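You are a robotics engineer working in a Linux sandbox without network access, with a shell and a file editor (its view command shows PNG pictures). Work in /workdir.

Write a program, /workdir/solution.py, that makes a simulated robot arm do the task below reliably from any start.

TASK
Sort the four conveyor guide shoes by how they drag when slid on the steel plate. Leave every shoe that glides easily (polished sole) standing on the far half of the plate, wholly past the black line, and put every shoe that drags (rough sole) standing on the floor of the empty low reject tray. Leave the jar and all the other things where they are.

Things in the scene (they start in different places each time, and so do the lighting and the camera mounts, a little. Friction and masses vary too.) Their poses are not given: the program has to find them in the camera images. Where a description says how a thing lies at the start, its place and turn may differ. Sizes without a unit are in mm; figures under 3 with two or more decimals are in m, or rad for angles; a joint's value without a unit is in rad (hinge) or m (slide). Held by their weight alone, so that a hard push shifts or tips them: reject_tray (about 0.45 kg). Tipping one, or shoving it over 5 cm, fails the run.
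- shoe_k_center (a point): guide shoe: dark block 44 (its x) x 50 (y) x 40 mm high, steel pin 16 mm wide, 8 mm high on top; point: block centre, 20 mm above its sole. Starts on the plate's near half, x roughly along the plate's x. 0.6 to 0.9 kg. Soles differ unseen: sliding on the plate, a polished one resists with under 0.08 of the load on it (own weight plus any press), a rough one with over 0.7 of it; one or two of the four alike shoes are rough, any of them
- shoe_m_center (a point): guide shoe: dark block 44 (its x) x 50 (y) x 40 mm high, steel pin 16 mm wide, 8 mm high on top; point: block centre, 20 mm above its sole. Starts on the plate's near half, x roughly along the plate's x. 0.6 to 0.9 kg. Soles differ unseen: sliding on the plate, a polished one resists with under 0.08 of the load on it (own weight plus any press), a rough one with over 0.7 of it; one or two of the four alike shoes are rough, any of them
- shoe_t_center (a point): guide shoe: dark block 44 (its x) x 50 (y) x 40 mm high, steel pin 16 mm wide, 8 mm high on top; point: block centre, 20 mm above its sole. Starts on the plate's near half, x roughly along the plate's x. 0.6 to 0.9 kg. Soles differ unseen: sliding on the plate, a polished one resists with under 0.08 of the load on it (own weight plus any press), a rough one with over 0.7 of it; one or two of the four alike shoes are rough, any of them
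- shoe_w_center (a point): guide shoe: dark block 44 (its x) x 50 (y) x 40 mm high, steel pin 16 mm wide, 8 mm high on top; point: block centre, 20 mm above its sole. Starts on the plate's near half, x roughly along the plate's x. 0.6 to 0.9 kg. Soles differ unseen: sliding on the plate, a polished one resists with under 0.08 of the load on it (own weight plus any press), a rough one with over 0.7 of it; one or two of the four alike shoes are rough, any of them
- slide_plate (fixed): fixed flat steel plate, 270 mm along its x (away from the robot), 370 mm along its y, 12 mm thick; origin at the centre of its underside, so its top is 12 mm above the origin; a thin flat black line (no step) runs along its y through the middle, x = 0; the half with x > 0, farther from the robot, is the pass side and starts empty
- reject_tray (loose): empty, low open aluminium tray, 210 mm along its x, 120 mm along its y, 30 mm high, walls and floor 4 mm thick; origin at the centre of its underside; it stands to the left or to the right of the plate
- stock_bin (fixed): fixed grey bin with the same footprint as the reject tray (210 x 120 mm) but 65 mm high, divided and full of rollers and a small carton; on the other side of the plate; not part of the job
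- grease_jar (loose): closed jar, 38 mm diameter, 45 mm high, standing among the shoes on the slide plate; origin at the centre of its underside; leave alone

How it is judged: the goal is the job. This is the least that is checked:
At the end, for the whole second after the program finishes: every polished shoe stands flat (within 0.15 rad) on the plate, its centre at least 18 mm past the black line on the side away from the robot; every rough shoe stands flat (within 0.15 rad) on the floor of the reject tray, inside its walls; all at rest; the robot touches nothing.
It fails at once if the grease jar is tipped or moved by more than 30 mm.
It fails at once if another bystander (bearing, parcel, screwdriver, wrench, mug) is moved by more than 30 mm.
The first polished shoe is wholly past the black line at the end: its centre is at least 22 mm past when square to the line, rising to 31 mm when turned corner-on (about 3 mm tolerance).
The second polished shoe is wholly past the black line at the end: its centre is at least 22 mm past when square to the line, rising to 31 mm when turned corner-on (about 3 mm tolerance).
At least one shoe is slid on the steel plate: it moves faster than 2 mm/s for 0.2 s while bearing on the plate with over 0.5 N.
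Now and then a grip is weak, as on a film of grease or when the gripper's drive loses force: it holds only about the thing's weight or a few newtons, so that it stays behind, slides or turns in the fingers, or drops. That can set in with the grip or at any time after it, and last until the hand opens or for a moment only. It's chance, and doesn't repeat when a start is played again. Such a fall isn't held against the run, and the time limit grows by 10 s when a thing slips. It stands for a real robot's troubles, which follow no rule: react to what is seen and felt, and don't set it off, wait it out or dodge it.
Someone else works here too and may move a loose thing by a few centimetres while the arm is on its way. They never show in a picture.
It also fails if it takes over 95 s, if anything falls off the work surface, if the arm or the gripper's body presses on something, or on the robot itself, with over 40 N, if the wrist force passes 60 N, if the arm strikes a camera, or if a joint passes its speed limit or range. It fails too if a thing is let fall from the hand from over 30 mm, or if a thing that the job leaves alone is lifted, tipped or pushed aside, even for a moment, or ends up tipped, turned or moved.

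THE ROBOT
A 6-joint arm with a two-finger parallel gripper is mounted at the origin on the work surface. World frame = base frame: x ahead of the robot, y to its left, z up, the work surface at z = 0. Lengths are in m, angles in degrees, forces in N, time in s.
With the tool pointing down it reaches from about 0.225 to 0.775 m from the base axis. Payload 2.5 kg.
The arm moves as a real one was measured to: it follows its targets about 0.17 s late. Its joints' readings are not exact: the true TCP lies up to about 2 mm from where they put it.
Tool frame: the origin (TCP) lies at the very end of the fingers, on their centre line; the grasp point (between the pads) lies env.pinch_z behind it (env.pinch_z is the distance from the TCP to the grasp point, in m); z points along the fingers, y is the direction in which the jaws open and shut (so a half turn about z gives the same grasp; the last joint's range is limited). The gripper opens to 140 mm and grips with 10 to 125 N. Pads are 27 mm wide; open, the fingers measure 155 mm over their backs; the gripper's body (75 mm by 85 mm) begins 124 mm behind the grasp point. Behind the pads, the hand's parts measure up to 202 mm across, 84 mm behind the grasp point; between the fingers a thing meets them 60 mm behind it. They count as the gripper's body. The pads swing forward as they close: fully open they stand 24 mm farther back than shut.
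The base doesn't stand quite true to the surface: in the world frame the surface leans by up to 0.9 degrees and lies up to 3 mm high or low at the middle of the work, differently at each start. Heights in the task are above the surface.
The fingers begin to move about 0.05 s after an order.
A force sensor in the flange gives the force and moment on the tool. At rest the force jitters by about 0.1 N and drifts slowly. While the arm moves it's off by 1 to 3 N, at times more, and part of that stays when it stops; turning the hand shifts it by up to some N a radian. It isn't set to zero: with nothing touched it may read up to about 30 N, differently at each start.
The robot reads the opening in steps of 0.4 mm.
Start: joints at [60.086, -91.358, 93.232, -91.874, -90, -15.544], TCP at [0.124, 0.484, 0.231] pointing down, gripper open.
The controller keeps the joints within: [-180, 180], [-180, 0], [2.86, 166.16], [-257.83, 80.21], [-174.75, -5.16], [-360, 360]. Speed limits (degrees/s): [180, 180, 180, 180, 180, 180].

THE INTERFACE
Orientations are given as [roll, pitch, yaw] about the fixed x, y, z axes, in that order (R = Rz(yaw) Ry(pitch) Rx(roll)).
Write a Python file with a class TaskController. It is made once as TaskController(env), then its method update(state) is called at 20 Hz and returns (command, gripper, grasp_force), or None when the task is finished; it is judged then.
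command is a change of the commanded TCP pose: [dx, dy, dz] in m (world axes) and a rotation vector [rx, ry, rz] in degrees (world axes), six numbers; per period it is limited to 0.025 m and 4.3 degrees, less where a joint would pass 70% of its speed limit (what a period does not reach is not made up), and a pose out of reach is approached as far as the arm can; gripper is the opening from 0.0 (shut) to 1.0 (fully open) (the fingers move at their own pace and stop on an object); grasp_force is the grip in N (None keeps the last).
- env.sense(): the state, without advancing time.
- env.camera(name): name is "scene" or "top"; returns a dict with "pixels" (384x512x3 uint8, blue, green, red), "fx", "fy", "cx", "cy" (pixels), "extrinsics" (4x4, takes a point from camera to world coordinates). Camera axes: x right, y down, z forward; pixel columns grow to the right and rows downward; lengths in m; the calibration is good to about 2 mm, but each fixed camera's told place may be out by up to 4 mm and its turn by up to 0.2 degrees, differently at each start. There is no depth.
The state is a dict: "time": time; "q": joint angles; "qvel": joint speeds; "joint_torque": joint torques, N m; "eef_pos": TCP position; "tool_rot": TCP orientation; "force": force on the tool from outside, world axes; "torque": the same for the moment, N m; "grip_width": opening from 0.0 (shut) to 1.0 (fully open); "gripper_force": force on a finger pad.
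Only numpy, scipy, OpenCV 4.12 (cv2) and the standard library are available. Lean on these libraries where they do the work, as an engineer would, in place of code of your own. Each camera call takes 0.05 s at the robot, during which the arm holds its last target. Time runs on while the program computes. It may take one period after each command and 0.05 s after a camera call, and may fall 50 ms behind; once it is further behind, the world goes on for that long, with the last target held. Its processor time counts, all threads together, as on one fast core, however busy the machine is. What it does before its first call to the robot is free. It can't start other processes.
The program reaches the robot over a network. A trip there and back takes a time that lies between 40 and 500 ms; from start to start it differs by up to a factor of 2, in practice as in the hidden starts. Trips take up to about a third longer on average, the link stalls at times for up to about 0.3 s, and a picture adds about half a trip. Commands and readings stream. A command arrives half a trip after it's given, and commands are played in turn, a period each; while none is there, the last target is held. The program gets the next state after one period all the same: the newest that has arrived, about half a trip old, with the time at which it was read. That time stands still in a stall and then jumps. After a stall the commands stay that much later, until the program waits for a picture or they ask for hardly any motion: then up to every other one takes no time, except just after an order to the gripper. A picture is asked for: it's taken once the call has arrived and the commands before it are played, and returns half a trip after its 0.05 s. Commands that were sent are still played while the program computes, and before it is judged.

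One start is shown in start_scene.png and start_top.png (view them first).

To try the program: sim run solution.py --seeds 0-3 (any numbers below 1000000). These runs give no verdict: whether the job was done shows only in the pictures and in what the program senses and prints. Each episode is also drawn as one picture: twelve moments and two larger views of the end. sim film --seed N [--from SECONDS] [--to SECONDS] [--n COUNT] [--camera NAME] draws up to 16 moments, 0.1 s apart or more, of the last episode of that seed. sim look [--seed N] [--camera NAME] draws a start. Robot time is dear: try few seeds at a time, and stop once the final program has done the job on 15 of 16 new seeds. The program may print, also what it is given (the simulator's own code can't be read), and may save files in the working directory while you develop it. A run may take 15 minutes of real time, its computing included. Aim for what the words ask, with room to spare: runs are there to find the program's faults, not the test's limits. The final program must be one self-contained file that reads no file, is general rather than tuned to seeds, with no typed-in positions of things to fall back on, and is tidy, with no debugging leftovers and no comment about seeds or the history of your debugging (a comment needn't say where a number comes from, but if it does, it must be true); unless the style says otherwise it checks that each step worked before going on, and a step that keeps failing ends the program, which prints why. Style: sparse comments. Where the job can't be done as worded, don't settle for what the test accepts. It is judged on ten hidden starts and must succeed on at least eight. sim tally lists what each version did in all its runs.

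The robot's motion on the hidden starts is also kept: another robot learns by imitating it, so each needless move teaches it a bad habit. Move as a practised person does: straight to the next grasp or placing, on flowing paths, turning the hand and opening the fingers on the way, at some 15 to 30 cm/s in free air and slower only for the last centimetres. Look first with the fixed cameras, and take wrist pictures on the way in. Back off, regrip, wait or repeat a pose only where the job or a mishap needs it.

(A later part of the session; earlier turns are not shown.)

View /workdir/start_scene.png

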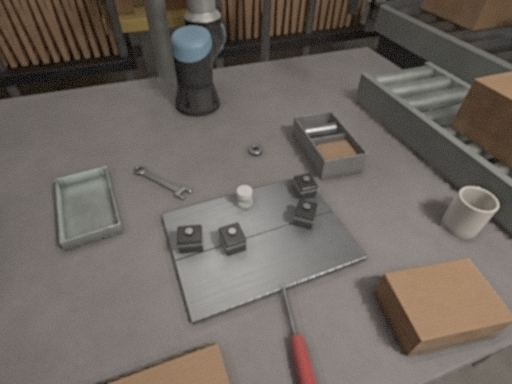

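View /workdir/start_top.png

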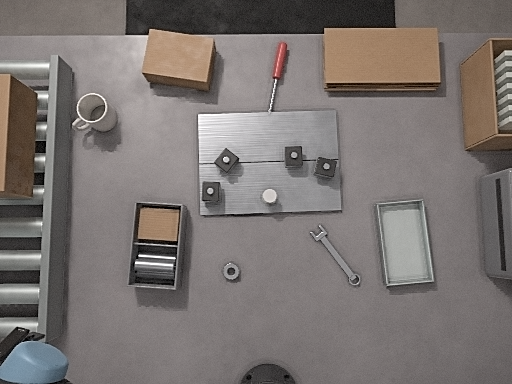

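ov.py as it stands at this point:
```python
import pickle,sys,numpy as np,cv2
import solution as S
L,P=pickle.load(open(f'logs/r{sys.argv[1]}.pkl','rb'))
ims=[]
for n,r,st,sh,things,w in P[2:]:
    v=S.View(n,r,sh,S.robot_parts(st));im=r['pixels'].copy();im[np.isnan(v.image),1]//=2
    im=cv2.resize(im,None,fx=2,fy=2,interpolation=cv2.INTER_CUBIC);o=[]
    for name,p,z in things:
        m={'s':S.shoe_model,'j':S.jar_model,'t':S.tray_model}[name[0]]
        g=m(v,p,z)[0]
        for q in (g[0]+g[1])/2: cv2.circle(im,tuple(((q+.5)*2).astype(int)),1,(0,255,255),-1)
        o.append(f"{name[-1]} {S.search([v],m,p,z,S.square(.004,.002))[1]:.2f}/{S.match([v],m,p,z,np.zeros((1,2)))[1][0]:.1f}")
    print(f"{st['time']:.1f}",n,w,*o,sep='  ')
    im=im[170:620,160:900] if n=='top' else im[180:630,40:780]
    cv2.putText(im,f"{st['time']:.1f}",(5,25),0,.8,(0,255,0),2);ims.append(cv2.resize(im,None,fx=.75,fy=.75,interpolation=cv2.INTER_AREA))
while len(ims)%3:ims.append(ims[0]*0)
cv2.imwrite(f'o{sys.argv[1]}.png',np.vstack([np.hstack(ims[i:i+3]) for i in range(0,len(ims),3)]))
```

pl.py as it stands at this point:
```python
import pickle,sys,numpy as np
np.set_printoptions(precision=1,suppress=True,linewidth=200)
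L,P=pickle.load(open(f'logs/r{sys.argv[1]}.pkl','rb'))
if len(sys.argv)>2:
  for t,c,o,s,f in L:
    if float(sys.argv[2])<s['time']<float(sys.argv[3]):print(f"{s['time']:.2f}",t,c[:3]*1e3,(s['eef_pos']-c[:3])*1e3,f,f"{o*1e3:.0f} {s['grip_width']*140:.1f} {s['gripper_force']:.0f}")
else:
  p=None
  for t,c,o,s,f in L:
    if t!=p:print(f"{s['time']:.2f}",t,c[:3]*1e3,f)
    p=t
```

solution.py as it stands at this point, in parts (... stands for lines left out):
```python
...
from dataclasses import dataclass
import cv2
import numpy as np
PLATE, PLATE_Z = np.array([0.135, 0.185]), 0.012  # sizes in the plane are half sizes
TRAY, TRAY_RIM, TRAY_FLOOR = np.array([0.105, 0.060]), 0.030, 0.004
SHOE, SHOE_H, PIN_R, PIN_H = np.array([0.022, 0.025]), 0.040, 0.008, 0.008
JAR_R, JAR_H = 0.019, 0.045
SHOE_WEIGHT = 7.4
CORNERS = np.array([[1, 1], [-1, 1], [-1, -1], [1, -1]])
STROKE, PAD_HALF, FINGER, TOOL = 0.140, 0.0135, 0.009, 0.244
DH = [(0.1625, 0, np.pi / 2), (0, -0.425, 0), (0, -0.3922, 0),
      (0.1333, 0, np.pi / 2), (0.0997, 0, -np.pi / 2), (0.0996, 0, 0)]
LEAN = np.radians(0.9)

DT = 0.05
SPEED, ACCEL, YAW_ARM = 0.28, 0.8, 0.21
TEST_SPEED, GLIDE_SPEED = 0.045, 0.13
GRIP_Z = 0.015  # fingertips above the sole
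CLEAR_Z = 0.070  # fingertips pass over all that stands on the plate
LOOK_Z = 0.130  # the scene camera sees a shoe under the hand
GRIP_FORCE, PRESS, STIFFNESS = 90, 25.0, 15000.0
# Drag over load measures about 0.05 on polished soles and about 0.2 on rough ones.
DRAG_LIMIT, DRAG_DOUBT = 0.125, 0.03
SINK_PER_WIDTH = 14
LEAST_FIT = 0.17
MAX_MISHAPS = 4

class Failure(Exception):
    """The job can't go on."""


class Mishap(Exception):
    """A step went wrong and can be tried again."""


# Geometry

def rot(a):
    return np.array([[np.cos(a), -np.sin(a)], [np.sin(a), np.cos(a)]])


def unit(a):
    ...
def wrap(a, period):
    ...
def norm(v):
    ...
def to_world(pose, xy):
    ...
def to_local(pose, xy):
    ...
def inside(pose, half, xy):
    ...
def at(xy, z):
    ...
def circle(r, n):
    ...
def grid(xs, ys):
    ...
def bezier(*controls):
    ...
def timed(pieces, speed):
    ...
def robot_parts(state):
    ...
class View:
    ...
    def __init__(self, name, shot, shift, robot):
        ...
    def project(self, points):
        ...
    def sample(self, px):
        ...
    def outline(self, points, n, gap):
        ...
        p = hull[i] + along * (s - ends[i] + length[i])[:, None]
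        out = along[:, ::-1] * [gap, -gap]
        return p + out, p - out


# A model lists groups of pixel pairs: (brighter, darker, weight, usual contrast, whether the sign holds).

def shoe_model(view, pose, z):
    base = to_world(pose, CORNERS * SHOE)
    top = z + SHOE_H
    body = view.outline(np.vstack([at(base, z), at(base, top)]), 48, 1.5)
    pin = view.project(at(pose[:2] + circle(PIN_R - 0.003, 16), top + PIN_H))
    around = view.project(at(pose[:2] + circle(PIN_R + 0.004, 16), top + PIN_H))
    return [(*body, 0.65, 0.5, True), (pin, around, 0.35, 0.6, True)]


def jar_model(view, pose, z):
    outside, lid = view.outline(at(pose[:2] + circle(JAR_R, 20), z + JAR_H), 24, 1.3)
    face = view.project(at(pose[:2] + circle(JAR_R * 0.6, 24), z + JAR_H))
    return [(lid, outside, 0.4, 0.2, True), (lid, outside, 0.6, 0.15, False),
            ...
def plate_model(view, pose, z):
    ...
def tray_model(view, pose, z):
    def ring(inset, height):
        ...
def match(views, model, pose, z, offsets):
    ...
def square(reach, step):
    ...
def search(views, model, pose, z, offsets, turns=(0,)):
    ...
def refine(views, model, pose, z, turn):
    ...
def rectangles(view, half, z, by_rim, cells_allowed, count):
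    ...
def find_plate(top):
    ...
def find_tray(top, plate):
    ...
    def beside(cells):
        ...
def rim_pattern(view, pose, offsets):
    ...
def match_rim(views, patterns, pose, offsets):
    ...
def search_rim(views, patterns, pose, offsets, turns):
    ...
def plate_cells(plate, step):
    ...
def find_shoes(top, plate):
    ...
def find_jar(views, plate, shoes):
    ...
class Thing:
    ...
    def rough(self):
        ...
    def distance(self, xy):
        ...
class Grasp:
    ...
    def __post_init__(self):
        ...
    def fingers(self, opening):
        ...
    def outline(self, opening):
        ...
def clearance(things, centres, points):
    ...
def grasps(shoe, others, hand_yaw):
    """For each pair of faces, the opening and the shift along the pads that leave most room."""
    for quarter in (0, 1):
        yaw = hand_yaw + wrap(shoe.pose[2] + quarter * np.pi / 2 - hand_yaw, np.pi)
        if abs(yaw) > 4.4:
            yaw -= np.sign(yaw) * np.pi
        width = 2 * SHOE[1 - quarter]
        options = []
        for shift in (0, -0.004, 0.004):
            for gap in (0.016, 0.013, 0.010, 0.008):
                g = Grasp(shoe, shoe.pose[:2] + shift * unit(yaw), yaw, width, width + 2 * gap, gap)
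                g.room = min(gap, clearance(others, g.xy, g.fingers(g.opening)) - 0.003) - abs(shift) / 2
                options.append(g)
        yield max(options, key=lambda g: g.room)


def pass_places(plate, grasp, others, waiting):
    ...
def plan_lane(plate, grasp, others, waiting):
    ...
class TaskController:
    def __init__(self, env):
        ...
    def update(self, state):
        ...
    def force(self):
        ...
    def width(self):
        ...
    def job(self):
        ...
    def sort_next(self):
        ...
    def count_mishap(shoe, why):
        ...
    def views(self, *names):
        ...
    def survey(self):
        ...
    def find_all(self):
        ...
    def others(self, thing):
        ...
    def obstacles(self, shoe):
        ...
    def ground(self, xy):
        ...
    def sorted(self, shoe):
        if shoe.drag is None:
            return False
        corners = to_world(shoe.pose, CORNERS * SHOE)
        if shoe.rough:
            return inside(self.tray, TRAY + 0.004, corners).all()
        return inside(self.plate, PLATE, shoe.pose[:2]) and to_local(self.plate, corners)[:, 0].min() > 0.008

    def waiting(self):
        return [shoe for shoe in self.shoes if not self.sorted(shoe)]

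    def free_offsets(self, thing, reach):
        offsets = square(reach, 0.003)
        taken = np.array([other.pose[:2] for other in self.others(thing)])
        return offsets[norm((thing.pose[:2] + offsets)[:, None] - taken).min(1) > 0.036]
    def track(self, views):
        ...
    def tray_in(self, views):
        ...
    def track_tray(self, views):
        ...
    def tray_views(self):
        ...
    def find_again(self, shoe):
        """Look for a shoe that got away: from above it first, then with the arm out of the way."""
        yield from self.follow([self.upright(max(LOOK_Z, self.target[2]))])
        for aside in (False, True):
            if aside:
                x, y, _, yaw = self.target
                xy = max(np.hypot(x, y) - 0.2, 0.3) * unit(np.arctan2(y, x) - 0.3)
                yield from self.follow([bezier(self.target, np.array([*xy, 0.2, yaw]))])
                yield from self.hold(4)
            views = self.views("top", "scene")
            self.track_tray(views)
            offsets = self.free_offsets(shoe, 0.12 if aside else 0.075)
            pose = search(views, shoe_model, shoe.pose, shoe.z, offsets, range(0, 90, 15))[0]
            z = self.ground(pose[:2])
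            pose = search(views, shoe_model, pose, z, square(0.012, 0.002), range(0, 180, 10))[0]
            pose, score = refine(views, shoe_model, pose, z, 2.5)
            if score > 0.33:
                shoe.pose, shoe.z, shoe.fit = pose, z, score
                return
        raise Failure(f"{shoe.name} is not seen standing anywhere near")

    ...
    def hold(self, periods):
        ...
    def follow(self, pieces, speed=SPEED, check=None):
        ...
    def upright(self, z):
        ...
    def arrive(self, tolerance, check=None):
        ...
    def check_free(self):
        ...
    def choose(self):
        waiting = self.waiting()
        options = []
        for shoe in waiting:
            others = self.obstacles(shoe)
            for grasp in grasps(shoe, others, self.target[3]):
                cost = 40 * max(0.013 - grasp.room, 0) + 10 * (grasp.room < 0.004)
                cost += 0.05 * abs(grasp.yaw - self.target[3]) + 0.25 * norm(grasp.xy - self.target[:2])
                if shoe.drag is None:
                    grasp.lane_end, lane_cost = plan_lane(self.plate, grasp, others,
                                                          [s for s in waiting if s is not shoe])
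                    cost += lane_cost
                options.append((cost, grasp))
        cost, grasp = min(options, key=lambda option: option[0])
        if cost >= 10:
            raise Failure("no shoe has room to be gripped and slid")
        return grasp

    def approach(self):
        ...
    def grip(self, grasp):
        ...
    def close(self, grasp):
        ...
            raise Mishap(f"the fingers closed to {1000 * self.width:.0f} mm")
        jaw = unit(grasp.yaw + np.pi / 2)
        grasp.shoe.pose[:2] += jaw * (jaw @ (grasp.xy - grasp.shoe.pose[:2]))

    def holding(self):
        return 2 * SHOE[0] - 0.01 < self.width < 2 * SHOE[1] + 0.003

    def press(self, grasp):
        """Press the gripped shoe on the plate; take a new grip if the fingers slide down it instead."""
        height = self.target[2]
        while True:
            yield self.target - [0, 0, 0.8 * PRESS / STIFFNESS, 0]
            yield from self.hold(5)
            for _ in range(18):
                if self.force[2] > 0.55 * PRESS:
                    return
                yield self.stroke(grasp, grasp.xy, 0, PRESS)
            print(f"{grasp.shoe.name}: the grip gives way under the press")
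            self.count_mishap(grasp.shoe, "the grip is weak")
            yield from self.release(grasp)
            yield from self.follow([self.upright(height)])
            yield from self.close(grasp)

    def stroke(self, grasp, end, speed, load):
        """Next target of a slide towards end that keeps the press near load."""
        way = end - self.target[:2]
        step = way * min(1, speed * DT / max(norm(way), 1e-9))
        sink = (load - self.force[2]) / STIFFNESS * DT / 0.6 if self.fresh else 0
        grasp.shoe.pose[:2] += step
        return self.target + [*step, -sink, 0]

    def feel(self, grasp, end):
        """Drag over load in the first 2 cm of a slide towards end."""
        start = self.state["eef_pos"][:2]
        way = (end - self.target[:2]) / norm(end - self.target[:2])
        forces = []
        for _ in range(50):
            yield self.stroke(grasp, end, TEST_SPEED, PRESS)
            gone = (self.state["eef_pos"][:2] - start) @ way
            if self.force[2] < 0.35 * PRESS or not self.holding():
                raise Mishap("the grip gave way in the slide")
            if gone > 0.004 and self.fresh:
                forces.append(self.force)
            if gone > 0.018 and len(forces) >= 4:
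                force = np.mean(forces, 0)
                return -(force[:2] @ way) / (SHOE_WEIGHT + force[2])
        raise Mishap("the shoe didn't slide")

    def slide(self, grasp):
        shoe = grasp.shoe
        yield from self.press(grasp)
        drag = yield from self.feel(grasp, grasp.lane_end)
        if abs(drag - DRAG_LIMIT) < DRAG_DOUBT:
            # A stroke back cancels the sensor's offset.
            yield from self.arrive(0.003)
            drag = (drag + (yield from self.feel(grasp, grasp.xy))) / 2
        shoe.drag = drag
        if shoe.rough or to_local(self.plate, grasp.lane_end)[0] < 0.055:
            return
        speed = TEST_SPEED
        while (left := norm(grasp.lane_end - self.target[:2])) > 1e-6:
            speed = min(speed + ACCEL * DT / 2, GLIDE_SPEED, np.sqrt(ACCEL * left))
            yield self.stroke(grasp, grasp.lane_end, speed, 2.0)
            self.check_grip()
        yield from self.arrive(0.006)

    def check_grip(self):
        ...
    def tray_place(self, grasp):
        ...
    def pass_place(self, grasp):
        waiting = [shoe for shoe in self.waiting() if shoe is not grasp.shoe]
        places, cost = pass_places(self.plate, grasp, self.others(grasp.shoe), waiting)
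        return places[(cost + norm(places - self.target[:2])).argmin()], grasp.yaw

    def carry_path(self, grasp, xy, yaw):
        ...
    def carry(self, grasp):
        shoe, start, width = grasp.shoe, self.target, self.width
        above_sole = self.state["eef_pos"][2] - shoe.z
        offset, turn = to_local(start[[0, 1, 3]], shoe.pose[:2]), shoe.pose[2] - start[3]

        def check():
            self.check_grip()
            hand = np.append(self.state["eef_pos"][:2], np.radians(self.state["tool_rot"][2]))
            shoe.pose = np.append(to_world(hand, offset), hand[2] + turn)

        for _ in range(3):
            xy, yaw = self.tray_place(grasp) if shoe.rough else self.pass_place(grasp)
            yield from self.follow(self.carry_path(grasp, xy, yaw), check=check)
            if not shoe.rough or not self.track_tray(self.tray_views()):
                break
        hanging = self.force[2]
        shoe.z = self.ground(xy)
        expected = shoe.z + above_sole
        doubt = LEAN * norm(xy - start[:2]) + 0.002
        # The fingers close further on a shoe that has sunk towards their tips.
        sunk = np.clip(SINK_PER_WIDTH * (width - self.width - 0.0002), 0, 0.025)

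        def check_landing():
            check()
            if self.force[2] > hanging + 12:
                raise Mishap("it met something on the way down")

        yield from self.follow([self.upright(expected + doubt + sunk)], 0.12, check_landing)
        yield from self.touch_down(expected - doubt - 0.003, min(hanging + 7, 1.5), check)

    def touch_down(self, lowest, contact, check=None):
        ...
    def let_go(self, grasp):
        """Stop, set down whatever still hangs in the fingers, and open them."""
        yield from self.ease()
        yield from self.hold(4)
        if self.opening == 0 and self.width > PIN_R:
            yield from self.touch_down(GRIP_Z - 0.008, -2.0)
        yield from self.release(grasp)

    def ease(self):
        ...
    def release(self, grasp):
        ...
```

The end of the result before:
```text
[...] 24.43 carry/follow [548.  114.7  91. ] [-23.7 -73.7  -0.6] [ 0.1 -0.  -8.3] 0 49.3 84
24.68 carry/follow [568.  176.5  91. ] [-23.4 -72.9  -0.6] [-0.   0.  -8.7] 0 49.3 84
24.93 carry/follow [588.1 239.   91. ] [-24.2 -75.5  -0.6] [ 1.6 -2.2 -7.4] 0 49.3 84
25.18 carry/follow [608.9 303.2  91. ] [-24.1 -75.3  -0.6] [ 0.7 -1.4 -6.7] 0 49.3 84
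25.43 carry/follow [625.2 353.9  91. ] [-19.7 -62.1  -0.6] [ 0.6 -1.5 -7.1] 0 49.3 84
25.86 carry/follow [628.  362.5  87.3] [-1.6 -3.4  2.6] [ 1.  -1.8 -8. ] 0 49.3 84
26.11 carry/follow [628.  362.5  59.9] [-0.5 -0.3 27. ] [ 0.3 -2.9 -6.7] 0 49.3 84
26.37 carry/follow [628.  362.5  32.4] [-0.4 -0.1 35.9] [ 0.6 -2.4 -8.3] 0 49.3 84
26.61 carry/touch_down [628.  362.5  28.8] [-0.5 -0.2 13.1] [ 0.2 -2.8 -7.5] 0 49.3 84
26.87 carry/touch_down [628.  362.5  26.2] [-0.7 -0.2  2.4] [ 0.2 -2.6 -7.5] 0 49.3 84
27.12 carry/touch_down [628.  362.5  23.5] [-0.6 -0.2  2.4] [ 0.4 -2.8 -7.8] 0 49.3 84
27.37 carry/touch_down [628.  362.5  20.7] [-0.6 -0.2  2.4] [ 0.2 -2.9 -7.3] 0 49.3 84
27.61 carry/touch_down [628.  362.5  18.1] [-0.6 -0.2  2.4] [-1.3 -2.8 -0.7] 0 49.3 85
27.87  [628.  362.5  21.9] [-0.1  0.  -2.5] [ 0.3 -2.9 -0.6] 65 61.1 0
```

```bash
cd /workdir; python - <<'E'
s=open('/workdir/solution.py').read()
def R(a,b):
    global s
    assert s.count(a)==1,a
    s=s.replace(a,b)
def B(a,b,new):
    global s
    i=s.index(a);j=s.index(b,i) if b else len(s)
    s=s[:i]+new+s[j:]
R("25.0, 15000.0","25.0, 16000.0")
R('''# Geometry''','''class WeakGrip(Exception):
    """The fingers slide on the shoe instead of pressing it down."""


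# Geometry''')
B("    def press(self","    def stroke",'''    def press(self, grasp):
        yield from self.hold(2)
        yield self.target - [0, 0, np.clip(PRESS - self.force[2], 0, 0.85 * PRESS) / STIFFNESS, 0]
        yield from self.hold(4)
        for _ in range(14):
            if self.force[2] > 0.55 * PRESS:
                return
            yield self.stroke(grasp, self.target[:2], 0, PRESS)
        raise WeakGrip

''')
R("""            if self.force[2] < 0.35 * PRESS or not self.holding():
                raise Mishap("the grip gave way in the slide")
""","""            self.check_grip()
            if self.force[2] < 0.35 * PRESS:
                raise WeakGrip
""")
B("    def slide(self","        if shoe.rough or to_local",'''    def measure(self, grasp):
        yield from self.press(grasp)
        drag = yield from self.feel(grasp, grasp.lane_end)
        if abs(drag - DRAG_LIMIT) < DRAG_DOUBT:
            # A stroke back cancels the sensor's offset.
            yield from self.arrive(0.004)
            drag = (drag + (yield from self.feel(grasp, grasp.xy))) / 2
        return drag

    def regrip(self, grasp):
        shoe = grasp.shoe
        print(f"{shoe.name}: the grip gives way under the press")
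        self.count_mishap(shoe, "the grip is weak")
        yield from self.release(grasp)
        yield from self.follow([self.upright(shoe.z + GRIP_Z)])
        grasp.xy = self.target[:2]
        grasp.lane_end = plan_lane(self.plate, grasp, self.obstacles(shoe), self.waiting(but=shoe))[0]
        yield from self.close(grasp)

    def slide(self, grasp):
        """Feel the drag, and if the shoe glides, slide it on to the end of its lane."""
        shoe = grasp.shoe
        while shoe.drag is None:
            try:
                shoe.drag = yield from self.measure(grasp)
            except WeakGrip:
                yield from self.regrip(grasp)
''')
R("""    def waiting(self):
        return [shoe for shoe in self.shoes if not self.sorted(shoe)]""","""    def waiting(self, but=None):
        return [shoe for shoe in self.shoes if shoe is not but and not self.sorted(shoe)]""")
R("""        waiting = self.waiting()
        options = []
        for shoe in waiting:""","""        options = []
        for shoe in self.waiting():""")
R("""plan_lane(self.plate, grasp, others,
                                                          [s for s in waiting if s is not shoe])""","plan_lane(self.plate, grasp, others, self.waiting(but=shoe))")
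R("""        waiting = [shoe for shoe in self.waiting() if shoe is not grasp.shoe]
        places, cost = pass_places(self.plate, grasp, self.others(grasp.shoe), waiting)""","""        places, cost = pass_places(self.plate, grasp, self.others(grasp.shoe), self.waiting(but=grasp.shoe))""")
B("        # The fingers close further","        yield from self.touch_down(expected",'''        for target in timed([self.upright(expected + doubt)], 0.12):
            # The fingers close further on a shoe that has sunk towards their tips.
            sunk = np.clip(SINK_PER_WIDTH * (width - self.width - 0.0002), 0, 0.025)
            target[2] = max(target[2], expected + doubt + sunk)
            yield target
            check()
            if self.force[2] > hanging + 12:
                raise Mishap("it met something on the way down")
''')
R("""                yield from self.hold(4)
            views = self.views("top", "scene")""","""            yield from self.hold(4)
            views = self.views("top", "scene")""")
open('/workdir/solution.py','w').write(s)
E
python - <<'E'
import pickle,glob,numpy as np
import solution as S
T=[];F=[]
for f in sorted(glob.glob('/workdir/logs/r*.pkl'))[::2]:
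    L,P=pickle.load(open(f,'rb'))
    for n,r,st,sh,things,w in P:
        if w!=['approach']:continue
        v=S.View(n,r,sh,S.robot_parts(st))
        for a,p,z in things[:4]:
            if S.match([v],S.shoe_model,p,z,np.zeros((1,2)))[1][0]>.6:T.append(S.search([v],S.shoe_model,p,z,S.square(.004,.002))[1])
        p=np.r_[(things[4][1][:2]+things[5][1][:2])/2,0];o=S.square(.12,.003);tk=np.array([t[1][:2] for t in things[:5]])
        o=o[S.norm((p[:2]+o)[:,None]-tk).min(1)>.036]
        F.append(S.search([v],S.shoe_model,p,.012,o,range(0,90,30))[1])
print(np.percentile(T,[0,2,5,10,50]).round(2),np.percentile(F,[50,90,100]).round(2))
E
```

```text
[0.15 0.32 0.33 0.35 0.39] [0.15 0.18 0.19]
```

```bash
cd /workdir; python - <<'E'
s=open('/workdir/solution.py').read()
def R(a,b):
    global s
    assert s.count(a)==1,a
    s=s.replace(a,b)
R("""            if score > 0.33:
                shoe.pose""","""            if score > 0.27 and search(views, pin_model, pose, z, square(0.002, 0.002))[1] > 0.1:
                shoe.pose""")
R("""def shoe_model(view, pose, z):
    base = to_world(pose, CORNERS * SHOE)
    top = z + SHOE_H
    body = view.outline(np.vstack([at(base, z), at(base, top)]), 48, 1.5)
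    pin = view.project(at(pose[:2] + circle(PIN_R - 0.003, 16), top + PIN_H))
    around = view.project(at(pose[:2] + circle(PIN_R + 0.004, 16), top + PIN_H))
    return [(*body, 0.65, 0.5, True), (pin, around, 0.35, 0.6, True)]
""","""def pin_model(view, pose, z):
    pin = view.project(at(pose[:2] + circle(PIN_R - 0.003, 16), z + SHOE_H + PIN_H))
    around = view.project(at(pose[:2] + circle(PIN_R + 0.004, 16), z + SHOE_H + PIN_H))
    return [(pin, around, 0.35, 0.6, True)]


def shoe_model(view, pose, z):
    base = to_world(pose, CORNERS * SHOE)
    body = view.outline(np.vstack([at(base, z), at(base, z + SHOE_H)]), 48, 1.5)
    return [(*body, 0.65, 0.5, True), *pin_model(view, pose, z)]
""")
open('/workdir/solution.py','w').write(s)
E
cat dbg.py > inj.py; cat >> inj.py <<'E'
Dbg=TaskController
class TaskController(Dbg):
    n=0;k=0;prev=''
    def update(s,st):
        r=Dbg.update(s,st)
        if r is None:return r
        tag=s.log[-1][0]
        if tag.startswith('carry') and s.k==0 and s.n<2:
            xy=st['eef_pos'][:2]
            hit=MODE[s.n](s,xy,st['eef_pos'][2])
            if hit: s.k=3;s.n+=1;print('INJECT drop',round(st['time'],1))
        if s.k>0:
            s.k-=1;return r[0],.07/.14,r[2]
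        return r
early=lambda s,xy,z:z>.03
table=lambda s,xy,z:abs(to_local(s.tray,xy)[1])<.165
intray=lambda s,xy,z:abs(to_local(s.tray,xy)[1])<.04
E
(cat inj.py; echo "MODE=[early,table]")>injA.py; (cat inj.py; echo "MODE=[intray,early]")>injB.py
cat dbg.py > injC.py; cat >> injC.py <<'E'
Dbg=TaskController
_pl=plan_lane
def plan_lane(plate,g,o,w):
    e,c=_pl(plate,g,o,w);return g.xy+(e-g.xy)/norm(e-g.xy)*.036,c
DRAG_DOUBT=.1
class TaskController(Dbg):
    def survey(s):
        Dbg.survey(s);s.shoes[0].pose=s.shoes[0].pose+[-.02,.015,.2]
E
sim run injA.py --seeds 3-3;sim run injB.py --seeds 0-0;sim run injC.py --seeds 12-12
```

```text
seed 3: ran (23.51 s, 1.03 s of it while the program computed)
  peaks (forces smoothed over 0.04 s; joint_speed as a share of its limit): {'wrist_N': 28.96, 'joint_speed': 0.39}; upsets: ['reject_tray was moved 25 mm at 8.1 s']
  printed:
    log 8014
    shoe 2: drag 0.06 of the load, polished
    tray has moved by 24 mm
    shoe 3: the grip gives way under the press
    shoe 3: drag 0.22 of the load, rough
    INJECT drop 12.7
    shoe 3: slipped out of the fingers
    INJECT drop 17.7
    shoe 3: slipped out of the fingers
    tray has moved by 26 mm
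    Stopped: shoe 3 is not seen standing anywhere near.
seed 3 drawn, picture: /workdir/pics/film_44_3.png
1 run
seed 0: ran (23.3 s, 0.94 s of it while the program computed)
  peaks (forces smoothed over 0.04 s; joint_speed as a share of its limit): {'wrist_N': 26.58, 'joint_speed': 0.23}
  printed:
    log 8854
    shoe 4: drag 0.04 of the load, polished
    shoe 3: drag 0.06 of the load, polished
    shoe 2: drag 0.21 of the load, rough
    INJECT drop 17.8
    INJECT drop 18.0
    shoe 2: slipped out of the fingers
    tray has moved by 7 mm
    Stopped: shoe 2 is not seen standing anywhere near.
seed 0 drawn, picture: /workdir/pics/film_45_0.png
1 run
seed 12: ran (36.3 s, 0.46 s of it while the program computed)
  peaks (forces smoothed over 0.04 s; joint_speed as a share of its limit): {'wrist_N': 27.26, 'joint_speed': 0.42}
  printed:
    shoe 1 has moved by 24 mm
    log 7022
    shoe 4: drag 0.05 of the load, polished
    shoe 1: drag 0.19 of the load, rough
    shoe 3: drag 0.19 of the load, rough
    shoe 2: drag 0.06 of the load, polished
    Done: 2 shoes past the line, 2 in the tray.
seed 12 drawn, picture: /workdir/pics/film_46_12.png
1 run
```

```bash
cd /workdir; python ov.py 8014; python ov.py 8854; python pl.py 7022 | cut -c1-70 | head -40
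```

View /workdir/pics/film_44_3.png

View /workdir/pics/film_45_0.png

```text
3.7  scene  ['approach']  1 0.00/0.0  2 0.39/0.8  3 0.41/1.0  4 0.33/1.0  r 0.51/1.0  y 0.16/1.0
8.2  scene  ['approach']  1 0.36/1.0  2 0.42/1.0  3 0.43/0.9  4 0.35/1.0  r 0.00/0.0  y 0.06/1.0
14.4  top  ['find_again']  1 0.50/1.0  2 0.50/1.0  3 0.01/0.0  4 0.05/0.0  r 0.67/1.0  y 0.16/0.2
14.6  scene  ['find_again']  1 0.37/1.0  2 0.43/1.0  3 0.13/1.0  4 0.06/0.1  r 0.00/0.0  y 0.18/1.0
15.5  scene  ['approach']  1 0.36/1.0  2 0.43/1.0  3 0.44/0.9  4 0.10/0.2  r 0.00/0.0  y 0.17/1.0
19.6  top  ['find_again']  1 0.51/1.0  2 0.51/1.0  3 0.04/1.0  4 0.45/1.0  r 0.66/1.0  y 0.04/0.4
19.7  scene  ['find_again']  1 0.37/1.0  2 0.42/1.0  3 0.05/1.0  4 0.35/1.0  r 0.51/1.0  y 0.05/0.6
21.7  top  ['find_again']  1 0.52/1.0  2 0.51/1.0  3 0.02/1.0  4 0.45/1.0  r 0.66/1.0  y 0.55/1.0
21.9  scene  ['find_again']  1 0.37/1.0  2 0.42/1.0  3 0.05/1.0  4 0.35/1.0  r 0.52/1.0  y 0.22/1.0
3.7  scene  ['approach']  1 0.36/1.0  2 0.37/1.0  3 0.38/1.0  4 0.40/0.9  r 0.24/0.3  y 0.33/1.0
8.2  scene  ['approach']  1 0.13/0.2  2 0.37/1.0  3 0.41/0.8  4 0.40/1.0  r 0.52/1.0  y 0.33/1.0
12.9  scene  ['approach']  1 0.36/1.0  2 0.37/0.9  3 0.38/1.0  4 0.41/1.0  r 0.52/1.0  y 0.33/1.0
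17.8  scene  ['carry']  1 0.36/1.0  2 0.02/0.9  3 0.38/1.0  4 0.41/1.0  r 0.52/1.0  y 0.31/0.9
19.5  top  ['find_again']  1 0.53/1.0  2 0.00/0.0  3 0.46/1.0  4 0.16/0.2  r 0.00/0.0  y 0.17/0.2
19.7  scene  ['find_again']  1 0.36/1.0  2 -0.01/1.0  3 0.38/1.0  4 0.41/1.0  r 0.51/1.0  y 0.28/1.0
21.6  top  ['find_again']  1 0.54/1.0  2 -0.00/1.0  3 0.46/1.0  4 0.46/1.0  r 0.00/0.0  y 0.55/1.0
21.7  scene  ['find_again']  1 0.38/1.0  2 -0.05/1.0  3 0.37/1.0  4 0.41/1.0  r 0.53/1.0  y 0.34/1.0
0.00 approach [124.8 483.6 231.1] None
4.00 grip/follow [608.4 -49.6 128.6] [0. 0. 0.]
4.93 grip/arrive [608.4 -49.6  27. ] [ 0.6  0.3 -0.5]
5.08 grip/close [608.4 -49.6  27. ] [-0.1 -0.7 -1.6]
5.33 slide/measure/press/hold [608.4 -49.6  27. ] [-2.6  0.2 12.5]
5.43 slide/measure/press [608.4 -49.6  25.9] [-0.2 -0.2  6.8]
5.48 slide/measure/press/hold [608.4 -49.6  25.9] [-0.2 -0.1  7.1]
5.68 slide/measure/feel [610.6 -50.   25.8] [-0.6  0.2 15.8]
6.33 slide/measure/arrive [637.1 -55.4  25.5] [-1.5 -0.3 21.4]
6.48 slide/measure/feel [634.9 -55.   25.5] [-0.5  0.4 23.1]
7.23 carry/follow [608.4 -49.6  26.2] [ 1.4 -0.4 20.5]
7.98 carry [663.1 -60.7  70. ] [ 0.5 -0.4 -6.2]
8.48 carry/touch_down [663.1 -60.7  30.2] [ 0.3  0.6 -6.9]
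8.98 release/ease [663.1 -60.7  28.5] [-0.2  0.2  4.1]
9.02 release [663.1 -60.7  28.5] [-0.1  0.3  6.9]
9.18 approach [663.1 -60.7  29.4] [ 0.7 -0.3  0.7]
10.78 grip/follow [ 621.7 -186.3  128.6] [0. 0. 0.]
11.72 grip/arrive [ 621.7 -186.3   27. ] [-1.   1.6  0.4]
11.88 grip/close [ 621.7 -186.3   27. ] [-0.1  0.9 -0.9]
12.18 slide/measure/press/hold [ 621.7 -186.3   27. ] [-1.3  0.4  6. ]
12.28 slide/measure/press [ 621.7 -186.3   26. ] [-1.4  0.4  9.1]
12.32 slide/measure/press/hold [ 621.7 -186.3   26. ] [-1.4  0.4  9.2]
12.53 slide/measure/feel [ 623.9 -186.4   26. ] [-3.9  1.9 17.7]
13.22 slide/measure/arrive [ 653.1 -188.3   25.7] [-6.5  0.4 23.1]
13.42 slide/measure/feel [ 650.9 -188.1   25.7] [-5.8  0.7 23.7]
14.18 carry/follow [ 621.7 -186.3   26.3] [ 3.6 -0.7 18.6]
15.72 carry [ 605.4 -400.5   70.1] [ 0.7 -1.4 -8.1]
16.41 carry/touch_down [ 605.4 -400.5   25.1] [ 1.3  0.4 -8. ]
16.96 release/ease [ 605.4 -400.5   21.9] [-0.2  1.5  1.1]
17.01 release [ 605.4 -400.5   21.9] [-1.4  2.   4.5]
17.16 approach [ 605.4 -400.5   22.8] [ 0.4 -0.3  0. ]
19.01 grip/follow [ 572.4 -127.8  128.6] [0. 0. 0.]
19.95 grip/arrive [ 572.4 -127.8   27. ] [-0.3 -1.  -0.7]
20.10 grip/close [ 572.4 -127.8   27. ] [-0.2 -0.5 -0.8]
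20.40 slide/measure/press/hold [ 572.4 -127.8   27. ] [-1.8  0.2  8.7]
20.50 slide/measure/press [ 572.4 -127.8   26.1] [-2.   0.6 10.7]
20.54 slide/measure/press/hold [ 572.4 -127.8   26.1] [-2.3  0.7 10.8]
20.75 slide/measure/feel [ 574.6 -128.5   26.1] [-4.7  1.9 19.9]
21.40 slide/measure/arrive [ 600.2 -137.    25.9] [-6.4  2.2 25.7]
21.55 slide/measure/feel [ 598.1 -136.3   25.9] [-5.9  1.3 25.4]
```

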